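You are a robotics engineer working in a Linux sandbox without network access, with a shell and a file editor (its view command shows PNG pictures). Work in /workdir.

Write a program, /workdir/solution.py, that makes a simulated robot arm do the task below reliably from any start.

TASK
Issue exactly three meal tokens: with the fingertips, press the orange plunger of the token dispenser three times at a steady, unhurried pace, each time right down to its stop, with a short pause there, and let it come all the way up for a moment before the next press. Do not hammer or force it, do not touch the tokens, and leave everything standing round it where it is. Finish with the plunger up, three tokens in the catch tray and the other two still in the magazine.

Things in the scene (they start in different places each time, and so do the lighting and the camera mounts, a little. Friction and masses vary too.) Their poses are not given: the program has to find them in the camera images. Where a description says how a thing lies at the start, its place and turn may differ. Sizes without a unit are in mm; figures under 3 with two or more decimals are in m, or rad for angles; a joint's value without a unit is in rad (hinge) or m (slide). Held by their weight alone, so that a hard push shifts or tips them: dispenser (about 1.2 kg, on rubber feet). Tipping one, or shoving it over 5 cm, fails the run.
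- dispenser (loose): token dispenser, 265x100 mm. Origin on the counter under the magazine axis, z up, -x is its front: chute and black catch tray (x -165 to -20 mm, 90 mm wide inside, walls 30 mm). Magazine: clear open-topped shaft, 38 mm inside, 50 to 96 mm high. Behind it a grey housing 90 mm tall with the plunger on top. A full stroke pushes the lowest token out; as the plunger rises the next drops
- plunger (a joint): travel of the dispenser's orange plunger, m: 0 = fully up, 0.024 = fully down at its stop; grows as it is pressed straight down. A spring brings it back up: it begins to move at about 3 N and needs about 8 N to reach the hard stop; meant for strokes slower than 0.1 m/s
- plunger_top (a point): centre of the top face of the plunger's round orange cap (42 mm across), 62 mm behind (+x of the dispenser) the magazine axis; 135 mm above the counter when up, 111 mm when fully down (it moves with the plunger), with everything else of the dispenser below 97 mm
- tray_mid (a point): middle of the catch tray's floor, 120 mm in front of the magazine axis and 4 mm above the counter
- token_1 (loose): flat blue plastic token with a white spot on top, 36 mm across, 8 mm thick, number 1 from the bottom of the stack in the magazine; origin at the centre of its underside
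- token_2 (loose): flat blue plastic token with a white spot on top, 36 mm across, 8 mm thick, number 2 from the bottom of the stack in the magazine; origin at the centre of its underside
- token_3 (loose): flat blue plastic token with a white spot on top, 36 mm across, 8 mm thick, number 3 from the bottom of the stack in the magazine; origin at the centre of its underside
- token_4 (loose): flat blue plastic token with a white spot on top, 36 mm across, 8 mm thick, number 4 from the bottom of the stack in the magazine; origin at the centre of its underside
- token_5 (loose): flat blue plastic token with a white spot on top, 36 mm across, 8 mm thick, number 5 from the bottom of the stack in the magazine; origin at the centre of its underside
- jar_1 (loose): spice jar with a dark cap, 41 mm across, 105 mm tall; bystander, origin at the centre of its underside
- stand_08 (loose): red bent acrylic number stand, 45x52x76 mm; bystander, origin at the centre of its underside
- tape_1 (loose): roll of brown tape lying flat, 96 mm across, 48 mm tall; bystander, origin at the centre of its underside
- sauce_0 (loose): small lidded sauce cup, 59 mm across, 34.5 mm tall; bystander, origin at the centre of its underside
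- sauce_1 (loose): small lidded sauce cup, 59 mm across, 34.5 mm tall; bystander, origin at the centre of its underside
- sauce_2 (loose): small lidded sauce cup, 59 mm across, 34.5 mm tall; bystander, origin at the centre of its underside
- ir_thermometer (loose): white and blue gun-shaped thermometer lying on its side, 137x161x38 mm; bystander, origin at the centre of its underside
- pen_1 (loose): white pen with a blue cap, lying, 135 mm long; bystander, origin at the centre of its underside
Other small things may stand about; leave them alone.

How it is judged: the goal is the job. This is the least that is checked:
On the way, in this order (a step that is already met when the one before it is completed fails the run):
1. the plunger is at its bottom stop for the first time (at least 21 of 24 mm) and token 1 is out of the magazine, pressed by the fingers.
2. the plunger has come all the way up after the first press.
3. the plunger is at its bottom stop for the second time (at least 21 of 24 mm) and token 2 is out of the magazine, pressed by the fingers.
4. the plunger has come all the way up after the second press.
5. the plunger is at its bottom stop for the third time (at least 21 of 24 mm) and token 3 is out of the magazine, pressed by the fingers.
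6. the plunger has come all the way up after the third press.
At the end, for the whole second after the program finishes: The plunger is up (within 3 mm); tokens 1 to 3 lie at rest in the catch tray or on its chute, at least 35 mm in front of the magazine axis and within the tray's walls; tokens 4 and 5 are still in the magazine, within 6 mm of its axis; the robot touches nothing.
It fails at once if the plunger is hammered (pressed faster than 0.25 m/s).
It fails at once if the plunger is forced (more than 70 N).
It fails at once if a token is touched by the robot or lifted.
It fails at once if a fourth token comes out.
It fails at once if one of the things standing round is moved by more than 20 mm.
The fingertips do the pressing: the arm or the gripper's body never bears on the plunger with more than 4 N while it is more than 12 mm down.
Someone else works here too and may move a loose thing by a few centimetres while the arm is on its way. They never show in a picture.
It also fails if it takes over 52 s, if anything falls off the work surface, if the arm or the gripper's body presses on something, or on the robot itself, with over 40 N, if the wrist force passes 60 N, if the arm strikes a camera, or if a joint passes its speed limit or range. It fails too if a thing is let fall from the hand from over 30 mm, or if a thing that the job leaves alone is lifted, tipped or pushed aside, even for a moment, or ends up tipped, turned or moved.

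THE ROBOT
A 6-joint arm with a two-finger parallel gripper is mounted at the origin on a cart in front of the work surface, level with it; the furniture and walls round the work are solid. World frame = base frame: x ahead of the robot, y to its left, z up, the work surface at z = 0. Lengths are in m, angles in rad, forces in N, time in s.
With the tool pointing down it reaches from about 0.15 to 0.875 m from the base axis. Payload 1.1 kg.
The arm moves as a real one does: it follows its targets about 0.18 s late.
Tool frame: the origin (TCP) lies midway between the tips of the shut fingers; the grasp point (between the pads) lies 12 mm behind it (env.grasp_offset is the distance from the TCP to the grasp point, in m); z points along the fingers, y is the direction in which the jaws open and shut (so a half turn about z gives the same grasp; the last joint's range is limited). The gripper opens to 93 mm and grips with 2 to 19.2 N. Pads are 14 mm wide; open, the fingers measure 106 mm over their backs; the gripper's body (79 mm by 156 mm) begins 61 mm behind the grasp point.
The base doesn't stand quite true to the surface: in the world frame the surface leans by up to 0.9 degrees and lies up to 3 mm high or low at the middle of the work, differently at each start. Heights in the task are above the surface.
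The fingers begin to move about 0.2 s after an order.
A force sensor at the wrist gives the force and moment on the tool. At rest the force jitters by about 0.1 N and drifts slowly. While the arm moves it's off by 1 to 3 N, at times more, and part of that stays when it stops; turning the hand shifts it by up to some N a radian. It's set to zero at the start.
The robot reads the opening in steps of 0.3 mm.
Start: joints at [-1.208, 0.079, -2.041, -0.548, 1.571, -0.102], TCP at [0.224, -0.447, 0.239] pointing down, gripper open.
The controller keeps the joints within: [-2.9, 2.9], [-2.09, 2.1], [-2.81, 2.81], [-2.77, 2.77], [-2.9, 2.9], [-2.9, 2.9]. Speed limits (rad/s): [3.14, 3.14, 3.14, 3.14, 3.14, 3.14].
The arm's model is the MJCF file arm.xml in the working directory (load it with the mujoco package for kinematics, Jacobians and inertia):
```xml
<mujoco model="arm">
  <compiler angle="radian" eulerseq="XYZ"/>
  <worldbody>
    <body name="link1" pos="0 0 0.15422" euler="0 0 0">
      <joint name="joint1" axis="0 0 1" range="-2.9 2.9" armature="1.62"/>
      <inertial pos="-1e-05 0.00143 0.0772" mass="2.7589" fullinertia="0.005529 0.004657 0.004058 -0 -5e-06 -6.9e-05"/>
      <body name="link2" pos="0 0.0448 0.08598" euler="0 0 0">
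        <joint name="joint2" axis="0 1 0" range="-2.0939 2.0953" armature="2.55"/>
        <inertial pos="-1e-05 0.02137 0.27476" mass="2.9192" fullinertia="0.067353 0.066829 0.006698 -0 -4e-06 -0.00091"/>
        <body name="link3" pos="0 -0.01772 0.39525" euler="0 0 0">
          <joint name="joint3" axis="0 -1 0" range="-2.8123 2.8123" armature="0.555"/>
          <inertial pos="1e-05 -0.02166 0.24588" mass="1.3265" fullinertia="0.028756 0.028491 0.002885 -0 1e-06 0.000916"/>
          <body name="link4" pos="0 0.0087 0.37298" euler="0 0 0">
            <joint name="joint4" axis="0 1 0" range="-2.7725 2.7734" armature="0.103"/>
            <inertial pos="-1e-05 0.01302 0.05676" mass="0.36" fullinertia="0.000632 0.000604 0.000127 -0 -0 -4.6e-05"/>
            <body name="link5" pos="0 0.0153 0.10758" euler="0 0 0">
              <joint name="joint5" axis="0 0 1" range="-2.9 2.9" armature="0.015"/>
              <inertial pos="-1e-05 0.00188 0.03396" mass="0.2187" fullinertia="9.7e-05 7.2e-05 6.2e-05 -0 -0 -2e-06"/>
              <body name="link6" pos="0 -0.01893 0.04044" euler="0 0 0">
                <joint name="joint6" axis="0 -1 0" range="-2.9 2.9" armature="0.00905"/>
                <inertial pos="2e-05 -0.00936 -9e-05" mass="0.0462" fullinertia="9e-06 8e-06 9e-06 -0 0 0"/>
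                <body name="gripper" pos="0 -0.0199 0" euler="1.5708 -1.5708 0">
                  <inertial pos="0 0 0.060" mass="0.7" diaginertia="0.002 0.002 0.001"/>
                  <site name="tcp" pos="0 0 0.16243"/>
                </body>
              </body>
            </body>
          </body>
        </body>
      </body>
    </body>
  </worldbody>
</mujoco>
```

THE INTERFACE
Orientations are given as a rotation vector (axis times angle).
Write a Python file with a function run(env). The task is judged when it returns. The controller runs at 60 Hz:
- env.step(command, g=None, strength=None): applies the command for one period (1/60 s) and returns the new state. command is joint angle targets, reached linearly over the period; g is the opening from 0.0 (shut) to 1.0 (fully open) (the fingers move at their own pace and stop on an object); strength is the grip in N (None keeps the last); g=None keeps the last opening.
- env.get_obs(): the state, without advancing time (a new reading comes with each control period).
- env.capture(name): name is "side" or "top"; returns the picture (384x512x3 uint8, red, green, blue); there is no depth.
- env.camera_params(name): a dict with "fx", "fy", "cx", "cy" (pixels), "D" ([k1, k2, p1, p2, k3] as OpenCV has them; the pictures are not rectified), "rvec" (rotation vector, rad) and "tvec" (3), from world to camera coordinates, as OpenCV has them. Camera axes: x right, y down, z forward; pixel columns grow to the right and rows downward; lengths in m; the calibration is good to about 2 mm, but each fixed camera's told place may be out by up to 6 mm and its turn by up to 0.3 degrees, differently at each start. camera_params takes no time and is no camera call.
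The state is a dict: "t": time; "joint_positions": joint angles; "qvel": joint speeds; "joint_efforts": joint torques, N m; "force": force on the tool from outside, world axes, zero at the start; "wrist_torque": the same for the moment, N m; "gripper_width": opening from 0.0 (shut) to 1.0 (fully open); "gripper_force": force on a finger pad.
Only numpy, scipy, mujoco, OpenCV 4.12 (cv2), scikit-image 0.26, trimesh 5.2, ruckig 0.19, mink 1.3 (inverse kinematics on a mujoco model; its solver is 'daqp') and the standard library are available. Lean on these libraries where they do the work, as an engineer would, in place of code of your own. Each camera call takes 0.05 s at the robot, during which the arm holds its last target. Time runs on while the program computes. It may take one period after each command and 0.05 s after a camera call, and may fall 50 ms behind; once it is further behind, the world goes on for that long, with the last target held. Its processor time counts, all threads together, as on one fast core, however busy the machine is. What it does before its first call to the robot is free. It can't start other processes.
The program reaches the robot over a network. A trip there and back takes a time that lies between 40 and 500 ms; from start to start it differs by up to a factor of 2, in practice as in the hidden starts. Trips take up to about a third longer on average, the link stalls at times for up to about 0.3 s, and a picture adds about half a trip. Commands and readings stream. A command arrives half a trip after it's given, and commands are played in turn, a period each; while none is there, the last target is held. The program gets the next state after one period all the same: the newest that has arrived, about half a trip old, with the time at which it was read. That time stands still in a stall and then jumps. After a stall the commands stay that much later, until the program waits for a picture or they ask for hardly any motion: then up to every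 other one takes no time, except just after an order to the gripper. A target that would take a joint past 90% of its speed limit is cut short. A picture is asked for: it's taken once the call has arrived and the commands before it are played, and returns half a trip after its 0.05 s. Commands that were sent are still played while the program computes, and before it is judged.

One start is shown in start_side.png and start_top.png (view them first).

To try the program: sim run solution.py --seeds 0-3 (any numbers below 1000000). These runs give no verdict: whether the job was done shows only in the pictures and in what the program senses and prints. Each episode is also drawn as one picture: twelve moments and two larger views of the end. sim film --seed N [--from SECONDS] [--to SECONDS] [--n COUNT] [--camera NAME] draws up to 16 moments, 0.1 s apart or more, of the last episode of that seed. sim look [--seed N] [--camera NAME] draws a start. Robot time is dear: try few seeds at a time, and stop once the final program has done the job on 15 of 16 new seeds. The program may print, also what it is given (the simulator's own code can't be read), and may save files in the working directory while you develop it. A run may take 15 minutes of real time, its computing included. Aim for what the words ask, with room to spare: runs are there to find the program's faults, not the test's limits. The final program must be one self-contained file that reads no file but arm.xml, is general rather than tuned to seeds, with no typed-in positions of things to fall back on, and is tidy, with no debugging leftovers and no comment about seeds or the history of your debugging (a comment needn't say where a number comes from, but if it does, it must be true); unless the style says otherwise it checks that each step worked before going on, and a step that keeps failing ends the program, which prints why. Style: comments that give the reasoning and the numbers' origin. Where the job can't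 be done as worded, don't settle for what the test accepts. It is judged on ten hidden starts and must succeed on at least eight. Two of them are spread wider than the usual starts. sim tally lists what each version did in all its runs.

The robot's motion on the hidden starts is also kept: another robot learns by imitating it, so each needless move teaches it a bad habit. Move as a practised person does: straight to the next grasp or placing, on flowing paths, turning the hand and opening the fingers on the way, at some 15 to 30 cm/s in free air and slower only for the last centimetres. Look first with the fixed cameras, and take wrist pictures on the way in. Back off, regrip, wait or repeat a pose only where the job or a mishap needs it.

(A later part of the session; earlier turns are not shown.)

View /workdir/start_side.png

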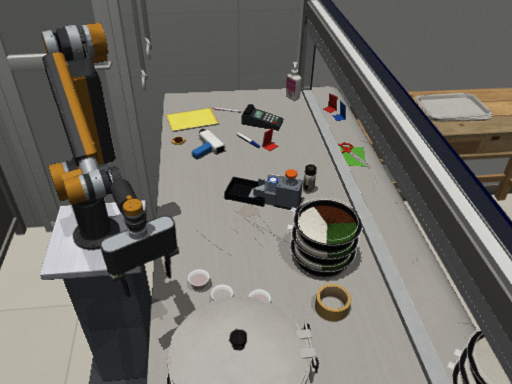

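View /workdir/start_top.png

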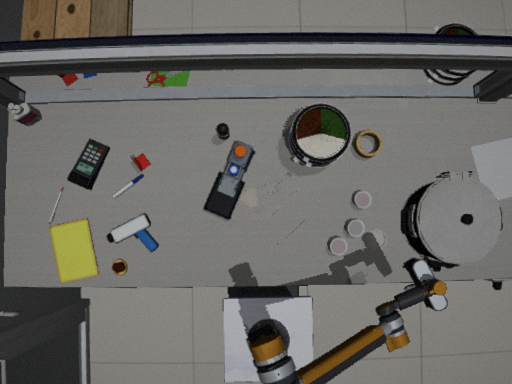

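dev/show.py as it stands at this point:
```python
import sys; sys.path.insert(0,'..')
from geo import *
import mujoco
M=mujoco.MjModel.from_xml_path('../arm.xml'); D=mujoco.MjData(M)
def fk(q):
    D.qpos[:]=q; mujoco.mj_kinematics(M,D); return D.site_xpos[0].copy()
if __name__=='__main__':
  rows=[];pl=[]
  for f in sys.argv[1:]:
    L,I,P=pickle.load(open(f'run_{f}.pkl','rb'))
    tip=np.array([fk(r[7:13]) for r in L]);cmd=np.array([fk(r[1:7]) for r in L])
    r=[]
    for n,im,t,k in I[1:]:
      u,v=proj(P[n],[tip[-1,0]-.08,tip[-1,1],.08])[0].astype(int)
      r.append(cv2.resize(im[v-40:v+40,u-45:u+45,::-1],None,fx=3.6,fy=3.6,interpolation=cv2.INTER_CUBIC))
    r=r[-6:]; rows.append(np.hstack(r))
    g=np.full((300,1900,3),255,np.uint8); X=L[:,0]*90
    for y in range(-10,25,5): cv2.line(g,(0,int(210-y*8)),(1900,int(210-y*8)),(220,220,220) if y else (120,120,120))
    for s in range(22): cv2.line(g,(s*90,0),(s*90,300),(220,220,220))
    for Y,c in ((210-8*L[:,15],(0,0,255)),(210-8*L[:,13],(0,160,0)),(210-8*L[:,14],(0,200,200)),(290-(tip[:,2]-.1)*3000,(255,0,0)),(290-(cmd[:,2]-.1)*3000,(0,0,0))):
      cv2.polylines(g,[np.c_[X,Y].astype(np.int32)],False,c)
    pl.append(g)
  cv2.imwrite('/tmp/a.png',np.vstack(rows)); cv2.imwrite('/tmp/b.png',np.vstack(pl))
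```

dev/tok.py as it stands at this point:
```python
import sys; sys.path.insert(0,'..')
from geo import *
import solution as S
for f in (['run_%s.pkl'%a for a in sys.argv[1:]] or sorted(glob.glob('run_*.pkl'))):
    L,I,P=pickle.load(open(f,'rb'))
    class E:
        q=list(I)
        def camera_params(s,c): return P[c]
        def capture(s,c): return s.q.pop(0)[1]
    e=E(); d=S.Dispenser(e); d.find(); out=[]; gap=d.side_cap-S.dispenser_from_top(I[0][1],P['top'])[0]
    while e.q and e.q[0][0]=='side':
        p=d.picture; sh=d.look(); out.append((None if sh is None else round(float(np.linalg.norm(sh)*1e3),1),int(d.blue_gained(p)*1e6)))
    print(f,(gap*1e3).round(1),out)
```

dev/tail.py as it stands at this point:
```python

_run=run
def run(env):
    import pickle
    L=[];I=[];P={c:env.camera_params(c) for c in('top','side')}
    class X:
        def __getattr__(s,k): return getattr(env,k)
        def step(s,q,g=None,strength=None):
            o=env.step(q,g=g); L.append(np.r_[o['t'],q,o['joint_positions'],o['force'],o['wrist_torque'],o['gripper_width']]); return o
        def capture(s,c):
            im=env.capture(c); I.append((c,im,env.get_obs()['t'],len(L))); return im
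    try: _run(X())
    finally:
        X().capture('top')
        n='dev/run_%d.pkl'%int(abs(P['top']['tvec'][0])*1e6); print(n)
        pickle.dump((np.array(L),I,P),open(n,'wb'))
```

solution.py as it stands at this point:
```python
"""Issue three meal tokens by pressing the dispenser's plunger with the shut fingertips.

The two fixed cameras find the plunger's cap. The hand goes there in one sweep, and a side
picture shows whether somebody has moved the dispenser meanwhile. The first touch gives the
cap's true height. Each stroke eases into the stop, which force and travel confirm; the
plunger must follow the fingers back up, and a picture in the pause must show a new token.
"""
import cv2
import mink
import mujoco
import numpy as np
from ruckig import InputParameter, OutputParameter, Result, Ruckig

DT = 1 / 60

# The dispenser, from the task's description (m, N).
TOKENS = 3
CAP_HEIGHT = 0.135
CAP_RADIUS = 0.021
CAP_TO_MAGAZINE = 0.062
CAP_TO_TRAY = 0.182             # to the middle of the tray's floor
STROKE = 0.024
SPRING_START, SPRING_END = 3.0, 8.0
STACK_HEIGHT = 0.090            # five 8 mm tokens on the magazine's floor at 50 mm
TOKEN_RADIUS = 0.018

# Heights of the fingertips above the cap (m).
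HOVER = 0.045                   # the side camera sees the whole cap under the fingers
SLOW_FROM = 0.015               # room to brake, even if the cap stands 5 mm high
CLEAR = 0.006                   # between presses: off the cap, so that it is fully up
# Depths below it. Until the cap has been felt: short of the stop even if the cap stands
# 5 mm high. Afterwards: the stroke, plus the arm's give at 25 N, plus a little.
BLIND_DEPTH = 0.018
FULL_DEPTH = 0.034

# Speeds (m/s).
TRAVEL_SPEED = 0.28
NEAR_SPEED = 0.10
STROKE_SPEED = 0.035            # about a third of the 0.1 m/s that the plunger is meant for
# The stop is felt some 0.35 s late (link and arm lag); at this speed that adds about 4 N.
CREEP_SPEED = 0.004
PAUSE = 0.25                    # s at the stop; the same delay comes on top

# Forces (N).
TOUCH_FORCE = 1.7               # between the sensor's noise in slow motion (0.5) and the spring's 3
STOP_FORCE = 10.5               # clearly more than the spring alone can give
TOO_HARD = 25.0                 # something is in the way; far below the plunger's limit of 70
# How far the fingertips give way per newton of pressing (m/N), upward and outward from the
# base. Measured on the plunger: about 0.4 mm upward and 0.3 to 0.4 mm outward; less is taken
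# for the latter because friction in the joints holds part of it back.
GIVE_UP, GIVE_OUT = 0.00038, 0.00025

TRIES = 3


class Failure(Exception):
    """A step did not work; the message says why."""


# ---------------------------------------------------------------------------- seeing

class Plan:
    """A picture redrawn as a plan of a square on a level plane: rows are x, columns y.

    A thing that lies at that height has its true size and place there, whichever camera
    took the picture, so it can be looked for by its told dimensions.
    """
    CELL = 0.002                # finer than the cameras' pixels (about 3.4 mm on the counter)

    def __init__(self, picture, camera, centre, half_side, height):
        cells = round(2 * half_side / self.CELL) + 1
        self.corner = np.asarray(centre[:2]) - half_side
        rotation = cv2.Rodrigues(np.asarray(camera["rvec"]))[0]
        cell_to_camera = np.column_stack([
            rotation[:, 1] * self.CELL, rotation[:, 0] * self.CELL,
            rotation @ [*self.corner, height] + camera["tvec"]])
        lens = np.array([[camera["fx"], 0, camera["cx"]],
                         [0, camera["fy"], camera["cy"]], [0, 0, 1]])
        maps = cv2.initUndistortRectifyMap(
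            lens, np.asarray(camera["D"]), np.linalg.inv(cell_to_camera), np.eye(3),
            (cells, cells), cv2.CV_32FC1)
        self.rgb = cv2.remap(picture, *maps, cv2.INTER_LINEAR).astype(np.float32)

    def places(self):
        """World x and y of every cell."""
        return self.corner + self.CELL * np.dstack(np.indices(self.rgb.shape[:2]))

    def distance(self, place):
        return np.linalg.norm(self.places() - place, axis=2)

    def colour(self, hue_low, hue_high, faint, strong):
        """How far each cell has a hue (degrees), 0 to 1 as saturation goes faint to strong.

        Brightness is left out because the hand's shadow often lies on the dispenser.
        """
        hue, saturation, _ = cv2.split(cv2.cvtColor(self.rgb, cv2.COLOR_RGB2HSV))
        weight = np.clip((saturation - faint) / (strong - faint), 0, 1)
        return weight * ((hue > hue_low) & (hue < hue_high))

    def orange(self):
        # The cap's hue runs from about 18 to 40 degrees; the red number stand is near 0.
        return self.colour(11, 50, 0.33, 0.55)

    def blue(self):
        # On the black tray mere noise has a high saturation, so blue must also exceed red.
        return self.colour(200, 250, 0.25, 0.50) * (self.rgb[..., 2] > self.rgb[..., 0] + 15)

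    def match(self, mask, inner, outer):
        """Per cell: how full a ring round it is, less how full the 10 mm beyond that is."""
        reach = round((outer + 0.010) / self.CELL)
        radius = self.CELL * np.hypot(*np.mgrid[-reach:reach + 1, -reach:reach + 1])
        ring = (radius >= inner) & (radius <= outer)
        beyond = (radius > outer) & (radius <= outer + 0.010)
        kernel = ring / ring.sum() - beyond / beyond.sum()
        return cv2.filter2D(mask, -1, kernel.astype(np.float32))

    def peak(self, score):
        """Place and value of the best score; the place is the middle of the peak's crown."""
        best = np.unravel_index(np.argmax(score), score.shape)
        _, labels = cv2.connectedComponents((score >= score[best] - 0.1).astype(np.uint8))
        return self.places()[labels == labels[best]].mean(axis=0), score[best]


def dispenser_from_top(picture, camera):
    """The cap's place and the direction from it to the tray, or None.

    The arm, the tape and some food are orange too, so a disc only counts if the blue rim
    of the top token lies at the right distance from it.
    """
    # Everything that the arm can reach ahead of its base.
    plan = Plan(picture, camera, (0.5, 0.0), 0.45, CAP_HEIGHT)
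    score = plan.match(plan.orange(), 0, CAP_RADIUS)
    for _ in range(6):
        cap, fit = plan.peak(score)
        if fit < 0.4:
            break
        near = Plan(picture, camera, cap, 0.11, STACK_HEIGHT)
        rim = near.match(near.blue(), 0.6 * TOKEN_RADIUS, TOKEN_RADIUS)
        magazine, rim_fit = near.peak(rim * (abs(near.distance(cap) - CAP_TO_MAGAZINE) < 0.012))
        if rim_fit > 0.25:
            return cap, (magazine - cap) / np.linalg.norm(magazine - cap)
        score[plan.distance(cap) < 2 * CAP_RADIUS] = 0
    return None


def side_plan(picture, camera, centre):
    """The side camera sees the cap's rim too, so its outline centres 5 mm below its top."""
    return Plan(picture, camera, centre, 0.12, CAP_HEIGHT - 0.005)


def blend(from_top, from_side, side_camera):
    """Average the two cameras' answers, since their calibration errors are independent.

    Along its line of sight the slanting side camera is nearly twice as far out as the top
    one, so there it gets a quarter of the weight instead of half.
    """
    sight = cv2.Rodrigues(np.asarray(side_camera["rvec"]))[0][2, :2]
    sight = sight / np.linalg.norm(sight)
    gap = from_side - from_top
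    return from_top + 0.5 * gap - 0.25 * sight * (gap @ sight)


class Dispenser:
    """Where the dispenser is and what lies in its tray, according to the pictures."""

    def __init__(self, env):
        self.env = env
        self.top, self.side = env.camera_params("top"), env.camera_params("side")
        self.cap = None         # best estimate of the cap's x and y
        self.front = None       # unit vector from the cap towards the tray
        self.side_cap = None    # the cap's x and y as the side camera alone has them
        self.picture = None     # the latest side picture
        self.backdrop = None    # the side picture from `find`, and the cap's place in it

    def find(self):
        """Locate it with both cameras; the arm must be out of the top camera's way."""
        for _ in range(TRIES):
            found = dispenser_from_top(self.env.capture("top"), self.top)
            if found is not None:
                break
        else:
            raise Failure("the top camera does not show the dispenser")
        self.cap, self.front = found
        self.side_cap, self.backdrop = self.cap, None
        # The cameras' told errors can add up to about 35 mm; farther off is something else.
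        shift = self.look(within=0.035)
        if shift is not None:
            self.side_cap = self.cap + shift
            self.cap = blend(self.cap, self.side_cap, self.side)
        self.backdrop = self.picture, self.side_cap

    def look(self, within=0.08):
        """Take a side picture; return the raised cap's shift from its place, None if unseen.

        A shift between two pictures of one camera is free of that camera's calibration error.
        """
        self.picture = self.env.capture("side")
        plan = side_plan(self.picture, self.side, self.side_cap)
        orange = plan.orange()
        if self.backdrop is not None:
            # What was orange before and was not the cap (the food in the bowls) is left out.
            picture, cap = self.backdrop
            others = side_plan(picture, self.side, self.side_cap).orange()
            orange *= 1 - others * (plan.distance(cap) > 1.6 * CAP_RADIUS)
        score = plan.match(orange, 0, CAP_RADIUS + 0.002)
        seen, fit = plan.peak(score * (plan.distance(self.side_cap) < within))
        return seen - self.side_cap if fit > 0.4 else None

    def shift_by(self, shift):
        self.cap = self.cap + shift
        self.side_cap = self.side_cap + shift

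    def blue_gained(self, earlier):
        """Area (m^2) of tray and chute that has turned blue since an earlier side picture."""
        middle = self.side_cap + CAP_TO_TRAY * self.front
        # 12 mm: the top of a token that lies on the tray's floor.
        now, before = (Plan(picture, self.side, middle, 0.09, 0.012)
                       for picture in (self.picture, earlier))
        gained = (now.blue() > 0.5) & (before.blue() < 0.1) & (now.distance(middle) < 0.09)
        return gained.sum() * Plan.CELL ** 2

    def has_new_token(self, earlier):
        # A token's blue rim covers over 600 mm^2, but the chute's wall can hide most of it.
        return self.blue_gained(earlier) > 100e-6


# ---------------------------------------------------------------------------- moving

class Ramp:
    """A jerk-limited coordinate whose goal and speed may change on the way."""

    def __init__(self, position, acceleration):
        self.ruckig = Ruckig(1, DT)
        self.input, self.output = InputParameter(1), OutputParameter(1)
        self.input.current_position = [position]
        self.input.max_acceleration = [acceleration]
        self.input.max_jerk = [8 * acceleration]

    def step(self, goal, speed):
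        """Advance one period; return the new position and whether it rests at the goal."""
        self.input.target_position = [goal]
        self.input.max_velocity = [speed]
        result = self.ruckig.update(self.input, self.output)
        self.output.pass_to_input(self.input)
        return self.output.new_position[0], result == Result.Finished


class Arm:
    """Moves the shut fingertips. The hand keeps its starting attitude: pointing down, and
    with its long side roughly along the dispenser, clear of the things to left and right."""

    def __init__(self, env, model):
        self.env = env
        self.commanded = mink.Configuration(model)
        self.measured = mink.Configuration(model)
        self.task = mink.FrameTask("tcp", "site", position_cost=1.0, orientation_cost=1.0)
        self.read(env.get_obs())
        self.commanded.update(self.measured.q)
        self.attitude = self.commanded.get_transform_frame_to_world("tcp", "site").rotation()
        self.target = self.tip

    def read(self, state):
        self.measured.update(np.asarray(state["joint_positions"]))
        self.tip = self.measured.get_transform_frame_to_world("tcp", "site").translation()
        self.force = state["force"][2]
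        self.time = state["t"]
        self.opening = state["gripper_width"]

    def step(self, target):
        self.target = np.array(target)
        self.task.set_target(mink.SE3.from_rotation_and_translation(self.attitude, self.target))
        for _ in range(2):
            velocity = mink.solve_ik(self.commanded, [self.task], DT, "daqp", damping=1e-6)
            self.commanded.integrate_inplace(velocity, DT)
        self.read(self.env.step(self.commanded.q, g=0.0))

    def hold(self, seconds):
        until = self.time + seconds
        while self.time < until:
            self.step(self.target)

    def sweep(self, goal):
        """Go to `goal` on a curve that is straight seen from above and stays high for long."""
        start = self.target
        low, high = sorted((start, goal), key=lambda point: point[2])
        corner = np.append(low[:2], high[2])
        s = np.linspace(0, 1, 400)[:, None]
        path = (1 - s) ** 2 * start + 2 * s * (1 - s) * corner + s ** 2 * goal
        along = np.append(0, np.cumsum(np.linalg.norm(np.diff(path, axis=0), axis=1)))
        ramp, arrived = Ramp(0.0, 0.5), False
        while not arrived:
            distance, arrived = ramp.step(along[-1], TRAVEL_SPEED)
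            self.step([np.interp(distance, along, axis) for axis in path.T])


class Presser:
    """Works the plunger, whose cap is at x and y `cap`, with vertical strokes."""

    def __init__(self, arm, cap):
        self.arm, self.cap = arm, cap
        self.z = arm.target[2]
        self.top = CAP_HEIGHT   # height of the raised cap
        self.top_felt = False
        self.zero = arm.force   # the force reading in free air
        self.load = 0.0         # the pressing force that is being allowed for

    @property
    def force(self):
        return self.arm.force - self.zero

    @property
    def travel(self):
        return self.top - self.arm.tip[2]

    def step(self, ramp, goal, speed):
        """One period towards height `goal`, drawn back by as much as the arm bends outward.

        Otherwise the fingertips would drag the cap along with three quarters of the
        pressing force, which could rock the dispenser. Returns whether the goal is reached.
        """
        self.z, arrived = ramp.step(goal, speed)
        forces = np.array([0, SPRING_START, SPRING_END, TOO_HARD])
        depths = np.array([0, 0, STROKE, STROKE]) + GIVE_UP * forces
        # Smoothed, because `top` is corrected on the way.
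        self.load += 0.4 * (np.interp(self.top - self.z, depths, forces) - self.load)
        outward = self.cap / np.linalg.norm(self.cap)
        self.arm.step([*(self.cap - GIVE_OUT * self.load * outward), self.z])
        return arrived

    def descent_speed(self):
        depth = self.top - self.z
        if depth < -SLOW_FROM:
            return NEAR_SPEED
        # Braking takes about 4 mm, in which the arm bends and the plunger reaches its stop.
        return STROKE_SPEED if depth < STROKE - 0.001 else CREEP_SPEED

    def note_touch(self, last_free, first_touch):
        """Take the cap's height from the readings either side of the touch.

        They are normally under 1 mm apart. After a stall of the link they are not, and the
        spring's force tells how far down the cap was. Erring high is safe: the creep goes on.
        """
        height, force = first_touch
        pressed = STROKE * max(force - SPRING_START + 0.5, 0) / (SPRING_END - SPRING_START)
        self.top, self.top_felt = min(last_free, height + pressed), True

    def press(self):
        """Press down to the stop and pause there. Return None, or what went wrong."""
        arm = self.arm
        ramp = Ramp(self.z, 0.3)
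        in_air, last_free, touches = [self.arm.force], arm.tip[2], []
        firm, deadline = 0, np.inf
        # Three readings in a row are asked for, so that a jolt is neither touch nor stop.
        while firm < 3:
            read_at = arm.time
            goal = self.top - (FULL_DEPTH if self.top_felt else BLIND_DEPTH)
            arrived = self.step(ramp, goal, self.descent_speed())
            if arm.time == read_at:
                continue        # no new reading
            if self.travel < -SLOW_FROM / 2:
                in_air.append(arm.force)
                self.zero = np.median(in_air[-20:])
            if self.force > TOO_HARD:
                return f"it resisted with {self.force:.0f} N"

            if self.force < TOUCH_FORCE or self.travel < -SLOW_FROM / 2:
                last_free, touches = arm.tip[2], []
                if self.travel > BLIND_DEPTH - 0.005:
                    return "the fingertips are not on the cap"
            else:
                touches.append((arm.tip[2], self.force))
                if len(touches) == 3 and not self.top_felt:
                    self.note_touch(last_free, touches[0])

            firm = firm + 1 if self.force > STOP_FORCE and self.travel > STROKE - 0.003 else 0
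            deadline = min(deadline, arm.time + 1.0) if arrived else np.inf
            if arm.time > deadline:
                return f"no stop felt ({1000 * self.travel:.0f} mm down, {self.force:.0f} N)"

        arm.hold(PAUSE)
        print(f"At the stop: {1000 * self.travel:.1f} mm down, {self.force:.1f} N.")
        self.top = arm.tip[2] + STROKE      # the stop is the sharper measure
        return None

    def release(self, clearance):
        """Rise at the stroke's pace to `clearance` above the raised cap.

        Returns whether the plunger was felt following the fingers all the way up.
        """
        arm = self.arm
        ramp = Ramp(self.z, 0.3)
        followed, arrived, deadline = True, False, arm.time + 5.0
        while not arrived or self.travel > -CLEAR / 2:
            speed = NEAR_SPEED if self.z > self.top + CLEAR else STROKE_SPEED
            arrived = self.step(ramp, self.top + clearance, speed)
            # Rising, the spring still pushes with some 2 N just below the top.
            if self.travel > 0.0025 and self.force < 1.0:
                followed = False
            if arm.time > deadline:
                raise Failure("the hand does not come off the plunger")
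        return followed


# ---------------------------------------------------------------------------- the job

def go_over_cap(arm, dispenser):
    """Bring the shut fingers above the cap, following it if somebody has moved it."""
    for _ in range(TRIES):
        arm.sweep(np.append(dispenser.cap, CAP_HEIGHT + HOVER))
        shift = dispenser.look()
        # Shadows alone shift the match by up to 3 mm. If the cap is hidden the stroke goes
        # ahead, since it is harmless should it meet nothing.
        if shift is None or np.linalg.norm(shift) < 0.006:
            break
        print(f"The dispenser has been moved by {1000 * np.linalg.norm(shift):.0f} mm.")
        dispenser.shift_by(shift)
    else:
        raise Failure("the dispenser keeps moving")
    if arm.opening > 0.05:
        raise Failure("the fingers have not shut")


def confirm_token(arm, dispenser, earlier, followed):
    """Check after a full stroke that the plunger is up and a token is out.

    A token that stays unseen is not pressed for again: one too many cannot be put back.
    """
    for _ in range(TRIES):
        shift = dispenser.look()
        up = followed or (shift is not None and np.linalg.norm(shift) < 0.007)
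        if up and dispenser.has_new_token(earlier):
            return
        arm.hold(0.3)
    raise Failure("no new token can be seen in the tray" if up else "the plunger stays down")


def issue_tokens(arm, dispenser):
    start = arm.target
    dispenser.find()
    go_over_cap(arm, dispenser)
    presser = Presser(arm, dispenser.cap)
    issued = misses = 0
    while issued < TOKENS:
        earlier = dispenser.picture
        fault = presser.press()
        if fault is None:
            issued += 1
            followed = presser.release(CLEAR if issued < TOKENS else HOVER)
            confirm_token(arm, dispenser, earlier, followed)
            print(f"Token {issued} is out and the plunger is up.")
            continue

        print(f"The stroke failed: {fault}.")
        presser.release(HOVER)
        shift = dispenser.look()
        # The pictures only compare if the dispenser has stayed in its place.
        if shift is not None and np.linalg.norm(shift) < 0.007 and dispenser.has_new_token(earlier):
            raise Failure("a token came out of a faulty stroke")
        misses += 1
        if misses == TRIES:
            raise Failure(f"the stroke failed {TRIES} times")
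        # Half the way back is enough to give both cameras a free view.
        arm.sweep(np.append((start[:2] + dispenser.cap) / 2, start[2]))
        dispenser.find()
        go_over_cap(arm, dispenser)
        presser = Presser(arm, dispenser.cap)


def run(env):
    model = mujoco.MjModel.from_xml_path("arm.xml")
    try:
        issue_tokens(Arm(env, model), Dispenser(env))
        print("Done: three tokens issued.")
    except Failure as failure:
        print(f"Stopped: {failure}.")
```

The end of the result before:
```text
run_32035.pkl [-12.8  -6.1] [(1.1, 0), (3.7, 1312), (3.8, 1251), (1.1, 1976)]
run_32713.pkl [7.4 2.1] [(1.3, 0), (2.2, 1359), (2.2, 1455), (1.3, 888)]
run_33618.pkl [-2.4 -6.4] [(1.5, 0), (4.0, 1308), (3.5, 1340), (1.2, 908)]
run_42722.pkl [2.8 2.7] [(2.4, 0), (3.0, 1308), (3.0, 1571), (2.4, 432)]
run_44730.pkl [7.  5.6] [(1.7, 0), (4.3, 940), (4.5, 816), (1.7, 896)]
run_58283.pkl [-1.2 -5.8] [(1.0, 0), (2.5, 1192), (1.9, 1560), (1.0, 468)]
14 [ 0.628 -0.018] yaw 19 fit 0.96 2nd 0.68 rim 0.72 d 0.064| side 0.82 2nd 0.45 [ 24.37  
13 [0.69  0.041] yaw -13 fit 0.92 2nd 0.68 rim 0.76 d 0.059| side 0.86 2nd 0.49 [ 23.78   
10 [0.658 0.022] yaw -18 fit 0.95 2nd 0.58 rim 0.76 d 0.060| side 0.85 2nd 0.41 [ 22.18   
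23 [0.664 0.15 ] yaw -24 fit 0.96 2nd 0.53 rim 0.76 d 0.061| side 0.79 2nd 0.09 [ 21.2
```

```bash
cd /workdir; python - <<'E'
s=open('solution.py').read()
def rep(a,b):
    global s
    assert s.count(a)==1,a
    s=s.replace(a,b)
rep('''        in_air, last_free, touches = [self.arm.force], arm.tip[2], []
''','''        # Above this the fingers are surely in the air, and the sensor's drift is taken out.
        air = self.top + (CLEAR if self.top_felt else SLOW_FROM) / 2
        in_air, last_free, touches = [], arm.tip[2], []
''')
rep("            if self.travel < -SLOW_FROM / 2:\n","            if arm.tip[2] > air:\n")
rep("or self.travel < -SLOW_FROM / 2:","or arm.tip[2] > air:")
rep('''            raise Failure("a token came out of a faulty stroke")
''','''            issued += 1
            print(f"Token {issued} came out all the same.")
            continue
''')
open('solution.py','w').write(s)
t=open('dev/tail.py').read()
t=t.replace("im=env.capture(c); I","""im=env.capture(c)
            if len(I)<FAKE:
                p=P[c];K=np.array([[p['fx'],0,p['cx']],[0,p['fy'],p['cy']],[0,0,1]])
                uv=cv2.projectPoints(np.array([[.6,.08,.135],[.6+OFF[0],.08+OFF[1],.135]]),p['rvec'],p['tvec'],K,p['D'])[0][:,0]
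                im=cv2.warpAffine(im,np.c_[np.eye(2),uv[1]-uv[0]],(512,384))
            I""")
open('dev/fake.py','w').write(t)
E
cat solution.py dev/tail.py > dev/rec.py; sim run dev/rec.py --seeds 100-103
(cat solution.py; echo "FAKE=2;OFF=(.015,-.035)"; cat dev/fake.py) > dev/f1.py; sim run dev/f1.py --seeds 104
(cat solution.py; echo "FAKE=3;OFF=(-.03,.025)"; cat dev/fake.py) > dev/f2.py; sim run dev/f2.py --seeds 105
```

```text
seed 100: ran (16.24 s)
  peaks (forces smoothed over 0.04 s; joint_speed as a share of its limit): {'wrist_N': 14.18, 'joint_speed': 0.19}
  printed:
    At the stop: 24.1 mm down, 11.7 N.
    Token 1 is out and the plunger is up.
    At the stop: 24.0 mm down, 13.2 N.
    Token 2 is out and the plunger is up.
    At the stop: 24.0 mm down, 13.5 N.
    Token 3 is out and the plunger is up.
    Done: three tokens issued.
    dev/run_6013.pkl
seed 101: ran (17.43 s)
  peaks (forces smoothed over 0.04 s; joint_speed as a share of its limit): {'wrist_N': 15.01, 'joint_speed': 0.19}
  printed:
    At the stop: 25.1 mm down, 13.3 N.
    Token 1 is out and the plunger is up.
    At the stop: 24.0 mm down, 13.5 N.
    Token 2 is out and the plunger is up.
    At the stop: 24.0 mm down, 13.1 N.
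    Token 3 is out and the plunger is up.
    Done: three tokens issued.
    dev/run_16905.pkl
seed 102: ran (16.58 s)
  peaks (forces smoothed over 0.04 s; joint_speed as a share of its limit): {'wrist_N': 20.82, 'joint_speed': 0.22}
  printed:
    At the stop: 24.0 mm down, 17.9 N.
    Token 1 is out and the plunger is up.
    At the stop: 23.9 mm down, 14.0 N.
    Token 2 is out and the plunger is up.
    At the stop: 24.0 mm down, 15.2 N.
    Token 3 is out and the plunger is up.
    Done: three tokens issued.
    dev/run_78226.pkl
seed 103: ran (17.42 s)
  peaks (forces smoothed over 0.04 s; joint_speed as a share of its limit): {'wrist_N': 16.64, 'joint_speed': 0.22}
  printed:
    At the stop: 24.9 mm down, 13.3 N.
    Token 1 is out and the plunger is up.
    At the stop: 24.0 mm down, 13.4 N.
    Token 2 is out and the plunger is up.
    At the stop: 24.0 mm down, 13.5 N.
    Token 3 is out and the plunger is up.
    Done: three tokens issued.
    dev/run_38846.pkl
seed 100 drawn, picture: /workdir/pics/film_20_100.png
seed 101 drawn, picture: /workdir/pics/film_20_101.png
seed 102 drawn, picture: /workdir/pics/film_20_102.png
seed 103 drawn, picture: /workdir/pics/film_20_103.png
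4 run
seed 104: ran (17.49 s)
  peaks (forces smoothed over 0.04 s; joint_speed as a share of its limit): {'wrist_N': 14.94, 'joint_speed': 0.21}
  printed:
    The dispenser has been moved by 40 mm.
    At the stop: 24.4 mm down, 13.3 N.
    Token 1 is out and the plunger is up.
    At the stop: 24.0 mm down, 14.0 N.
    Token 2 is out and the plunger is up.
    At the stop: 24.0 mm down, 13.9 N.
    Token 3 is out and the plunger is up.
    Done: three tokens issued.
    dev/run_56411.pkl
seed 104 drawn, picture: /workdir/pics/film_21_104.png
1 run
seed 105: ran (24.92 s)
  peaks (forces smoothed over 0.04 s; joint_speed as a share of its limit): {'wrist_N': 15.19, 'joint_speed': 0.25}
  printed:
    The stroke failed: the fingertips are not on the cap.
    At the stop: 24.3 mm down, 13.5 N.
    Token 1 is out and the plunger is up.
    At the stop: 24.0 mm down, 13.1 N.
    Token 2 is out and the plunger is up.
    At the stop: 24.0 mm down, 13.4 N.
    Token 3 is out and the plunger is up.
    Done: three tokens issued.
    dev/run_82260.pkl
seed 105 drawn, picture: /workdir/pics/film_22_105.png
1 run
```

```bash
cd /workdir/dev; python show.py 6013 16905 78226 38846 56411 82260; python tok.py 6013 16905 78226 38846 56411
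```

View /tmp/a.png

View /tmp/b.png

```text
run_6013.pkl [-2.3  0.9] [(1.0, 0), (3.7, 1304), (3.7, 1660), (0.9, 603)]
run_16905.pkl [-2.6 -7. ] [(0.8, 0), (3.0, 1204), (3.0, 1116), (1.0, 972)]
run_78226.pkl [ -8.8 -23.2] [(1.1, 0), (3.3, 1032), (3.3, 892), (0.9, 352)]
run_38846.pkl [-7.2  4.7] [(2.0, 0), (1.8, 1344), (2.2, 1527), (2.3, 955)]
run_56411.pkl [ 5.7 -5.1] [(40.4, 0), (40.3, 0), (38.5, 1464), (38.6, 1800), (40.3, 560)]
```

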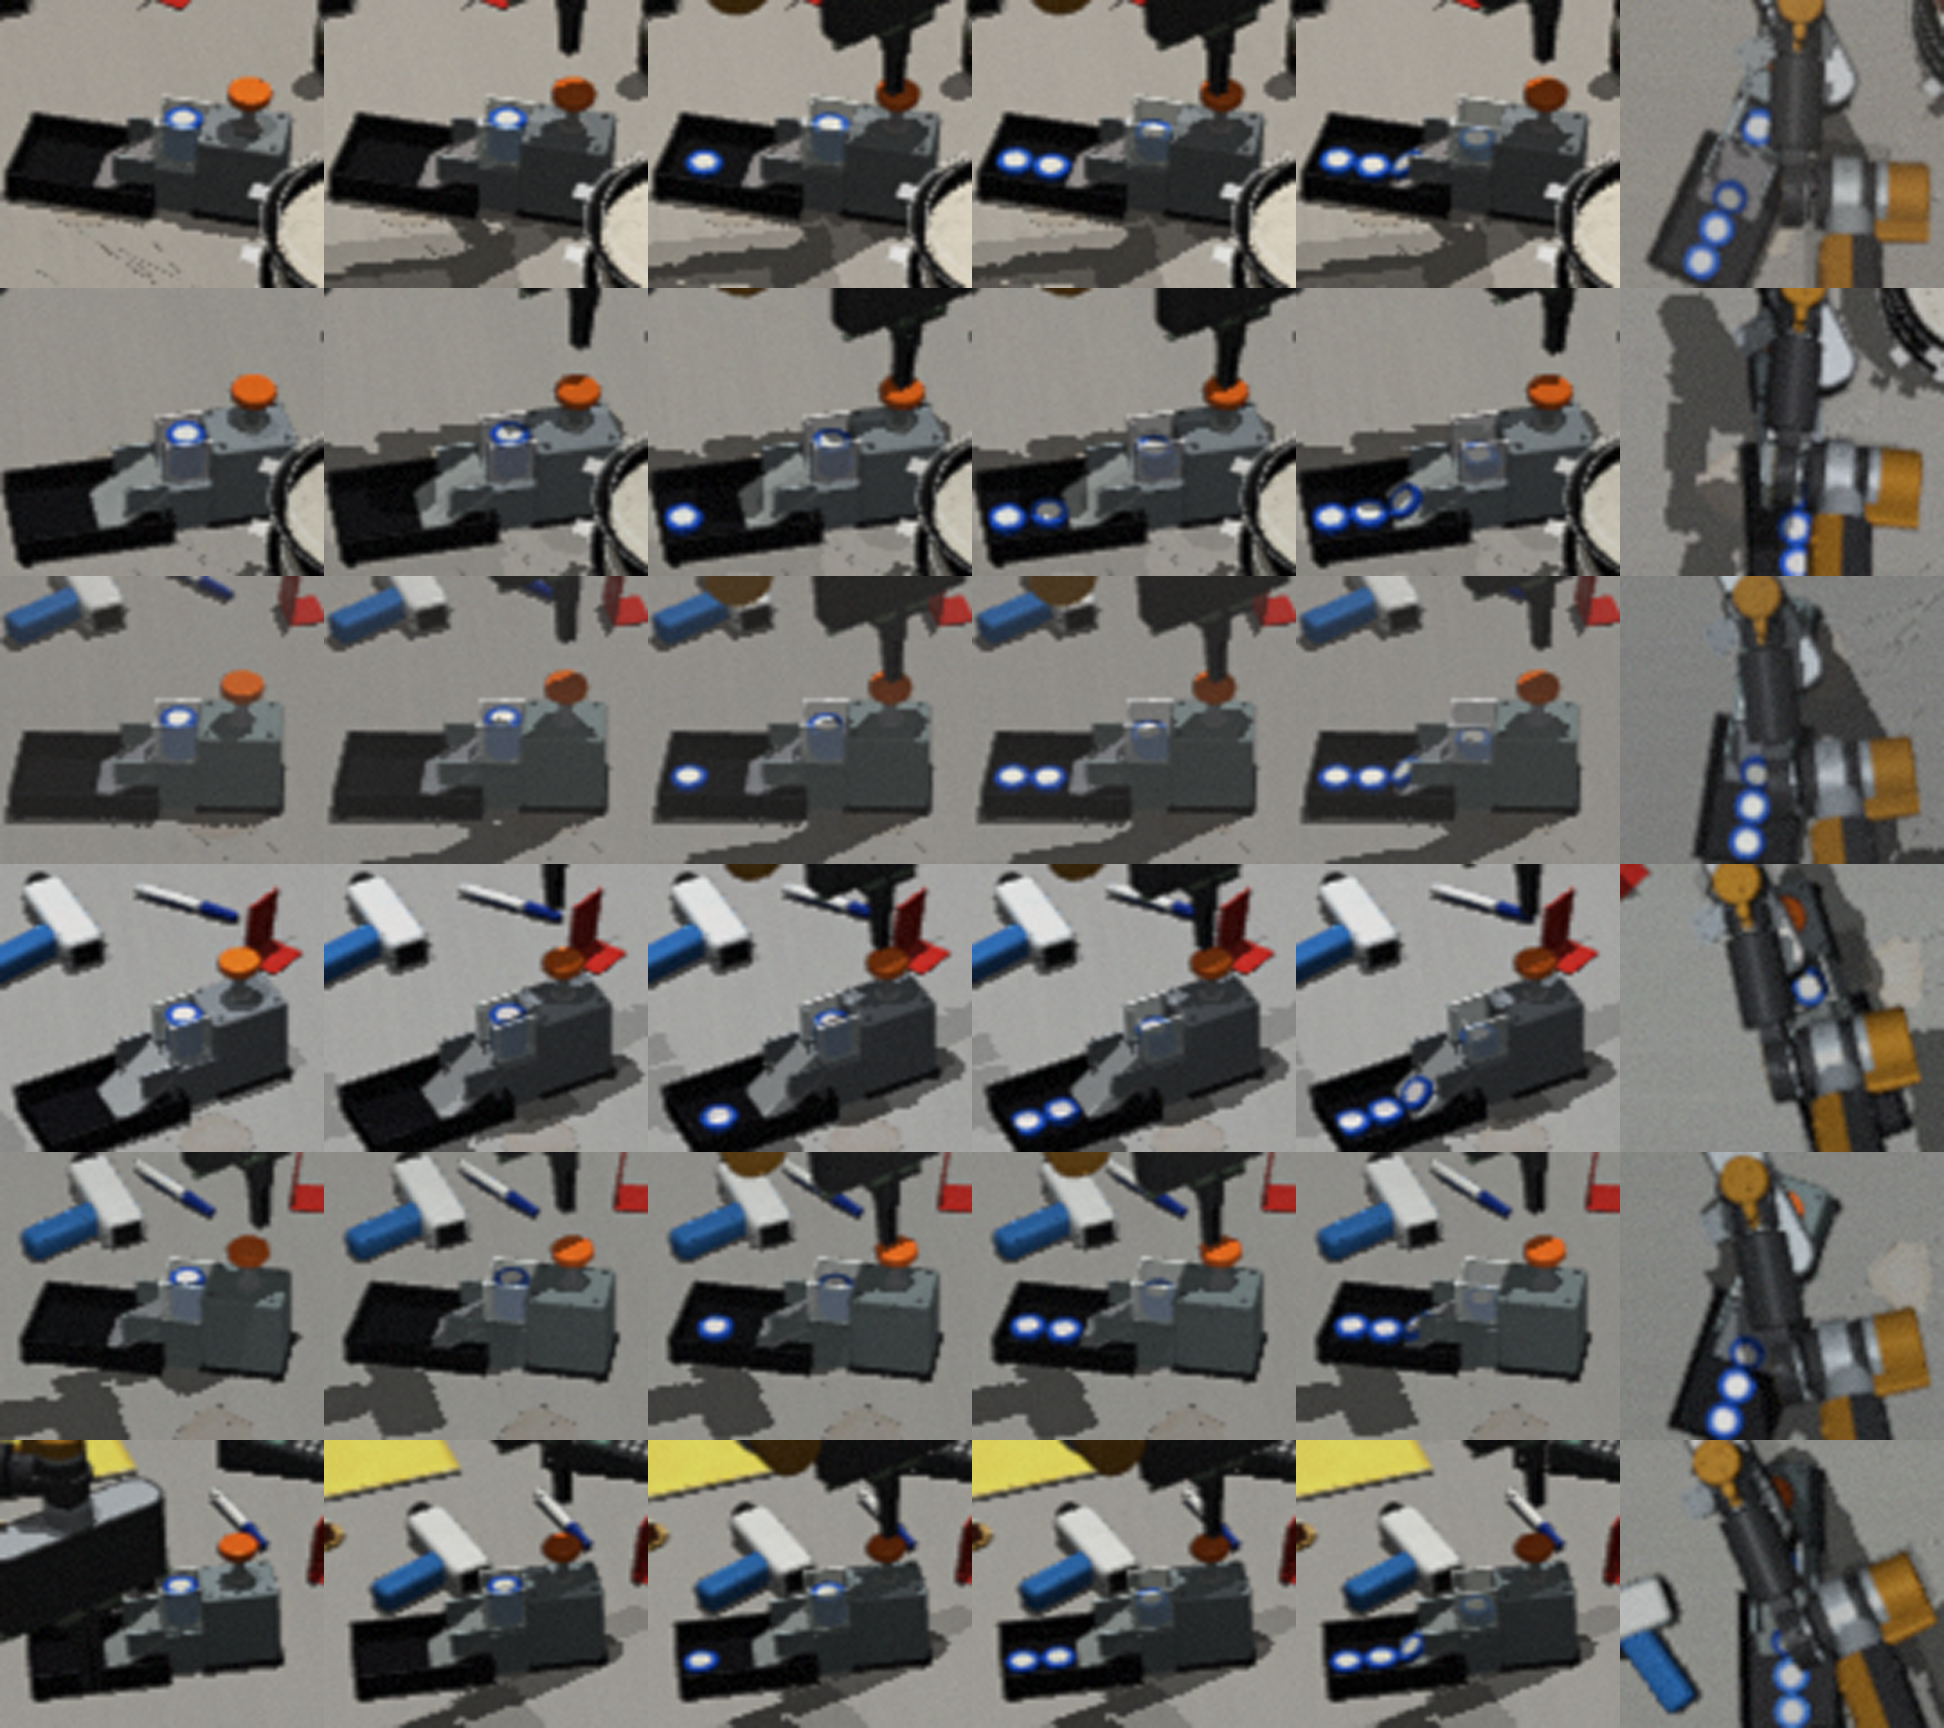

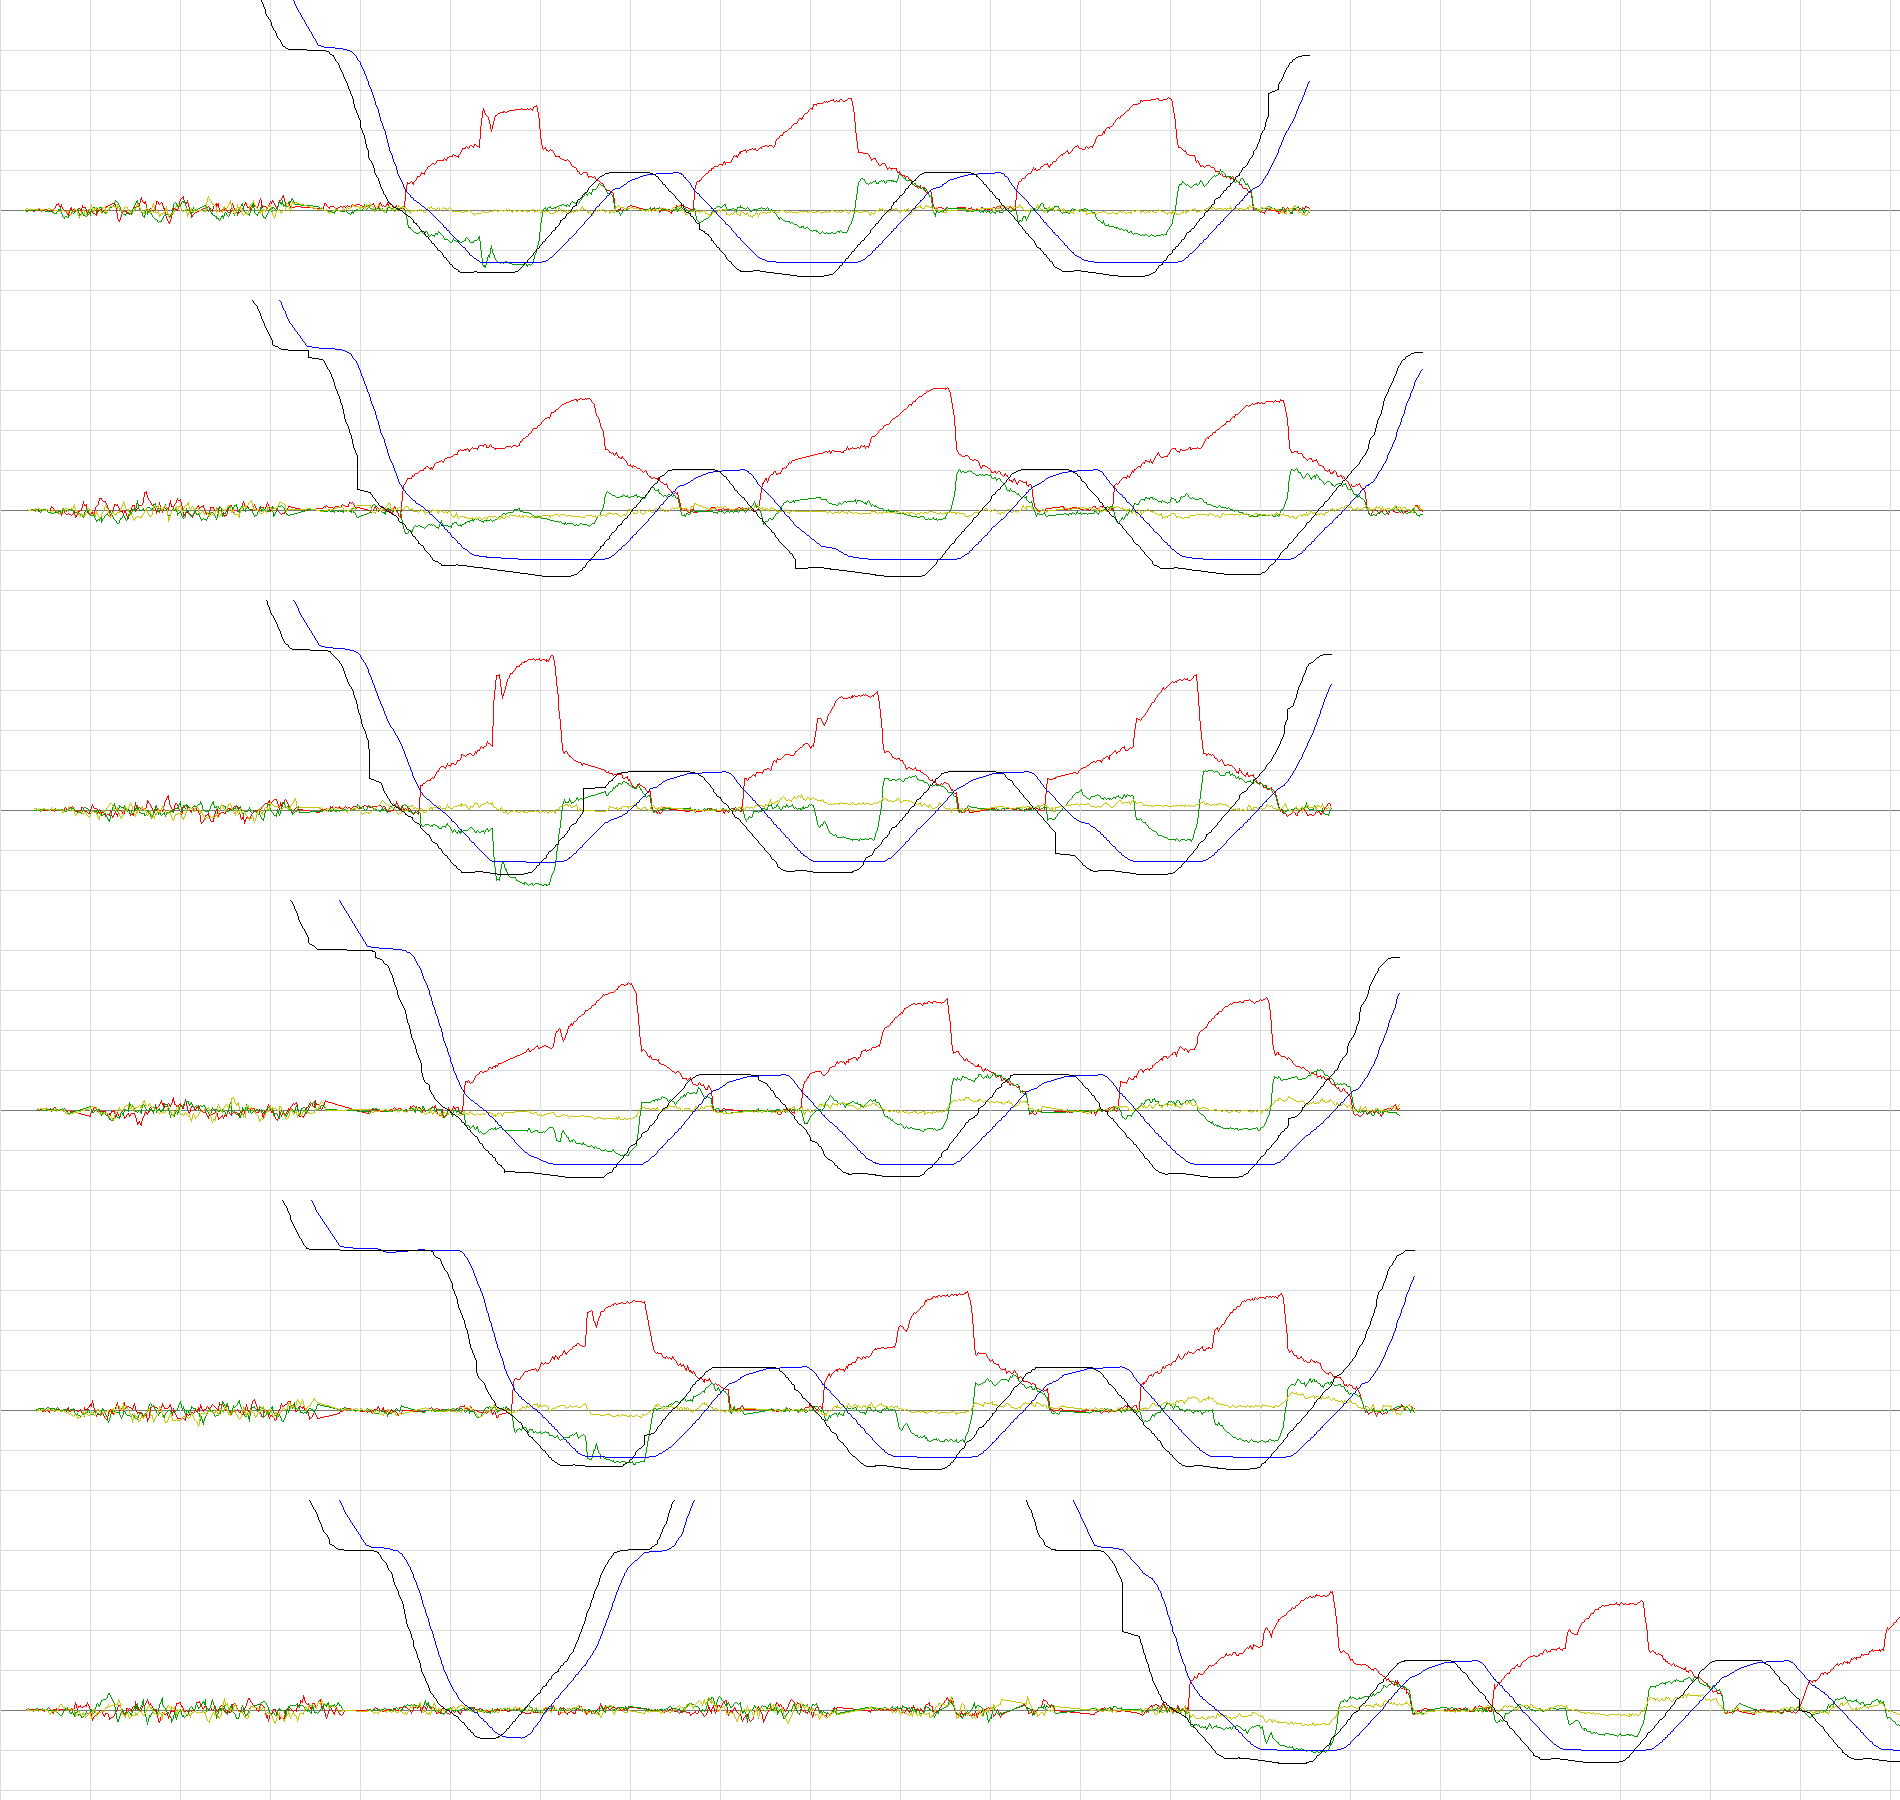

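```bash
cd /workdir/dev; cat > cal.py <<'E'
from show import *
import solution as S
np.set_printoptions(precision=1,suppress=True)
rows=[];E=[]
for f in sorted(glob.glob('run_*.pkl')):
    L,I,P=pickle.load(open(f,'rb'))
    if f[4:-4] in('56411','82260'): I0=None
    tip=fk(L[-1,1:7]); t0=fk(L[0,7:13]); r=[]; o=[]
    for im,t,c in ((I[-1][1],tip,'top'),(I[0][1],t0,'top'),(I[1][1],t0,'side')):
        p=S.Plan(im,P[c],t,.06,t[2]+.215); w,fit=p.peak(p.match(p.orange(),0,.022)); o.append((w-t[:2])*1e3)
        r.append(cv2.resize(p.rgb[::-1,::-1,::-1].astype(np.uint8),None,fx=2.5,fy=2.5))
    rows.append(np.vstack(r))
    cap=S.dispenser_from_top(I[0][1],P['top'])[0]
    print(f,(tip*1e3),'hover err',o[0],'start err',o[1],o[2],'top-only cap minus tip',(cap-tip[:2])*1e3,'aim err',(tip[:2]-cap)*1e3+o[0])
cv2.imwrite('/tmp/a.png',np.hstack(rows))
E
python cal.py
```

View /tmp/a.png

```text
run_16905.pkl [631.    6.3 179.2] hover err [ 3.5 -0.5] start err [ 0.5 -5.9] [-4.7 13. ] top-only cap minus tip [1.  1.7] aim err [ 2.4 -2.1]
run_32035.pkl [676.5 -13.  182.5] hover err [10.  2.] start err [ 5.5 -2.9] [-8.1 15.3] top-only cap minus tip [6.1 1. ] aim err [3.9 1. ]
run_32713.pkl [551.9  36.6 179. ] hover err [-4.5 -2.8] start err [-4.3 -8.3] [-0.9 21.7] top-only cap minus tip [-3.5 -0.2] aim err [-1.  -2.6]
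run_33618.pkl [589.1 129.9 181. ] hover err [0.  2.3] start err [-3.5 -6.5] [-4.6 14.9] top-only cap minus tip [0.9 1.5] aim err [-0.9  0.8]
run_38846.pkl [546.6 173.8 177.4] hover err [ 1.1 12.8] start err [1.1 7.5] [-12.6  29.5] top-only cap minus tip [ 3.7 -1.5] aim err [-2.6 14.2]
run_42722.pkl [621.3 231.6 181.7] hover err [ 2.4 13.3] start err [-0.9  4.2] [-3.9 25.3] top-only cap minus tip [-1.3 -0.6] aim err [ 3.7 13.9]
run_44730.pkl [527.2 261.2 177.2] hover err [-3.5 -3.2] start err [ -5.8 -12.7] [-2.7 22. ] top-only cap minus tip [-3.2 -1.2] aim err [-0.2 -2.1]
run_56411.pkl [553.1 167.2 180. ] hover err [-6.7  2.9] start err [  5.2 -32.2] [5.4 2.6] top-only cap minus tip [ 13.9 -35.2] aim err [-20.7  38.1]
run_58283.pkl [587.  126.6 178.1] hover err [0.7 2.1] start err [-3.2 -5.8] [-5.8 16.8] top-only cap minus tip [0.4 1.4] aim err [0.3 0.7]
run_6013.pkl [647.8  30.7 178.2] hover err [-0.6 -8.5] start err [ -3.9 -15. ] [-5.  12.4] top-only cap minus tip [ 1.2 -0.3] aim err [-1.8 -8.2]
run_78226.pkl [536.1  96.7 178.4] hover err [6.5 4.6] start err [ 5.1 -2.5] [-3.3  7.8] top-only cap minus tip [3.5 5.6] aim err [ 2.9 -1. ]
run_82260.pkl [529.  272.6 182.3] hover err [ 6.3 11.4] start err [-20.8  27.2] [-22.5  25.8] top-only cap minus tip [-29.   28.8] aim err [ 35.3 -17.5]
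```

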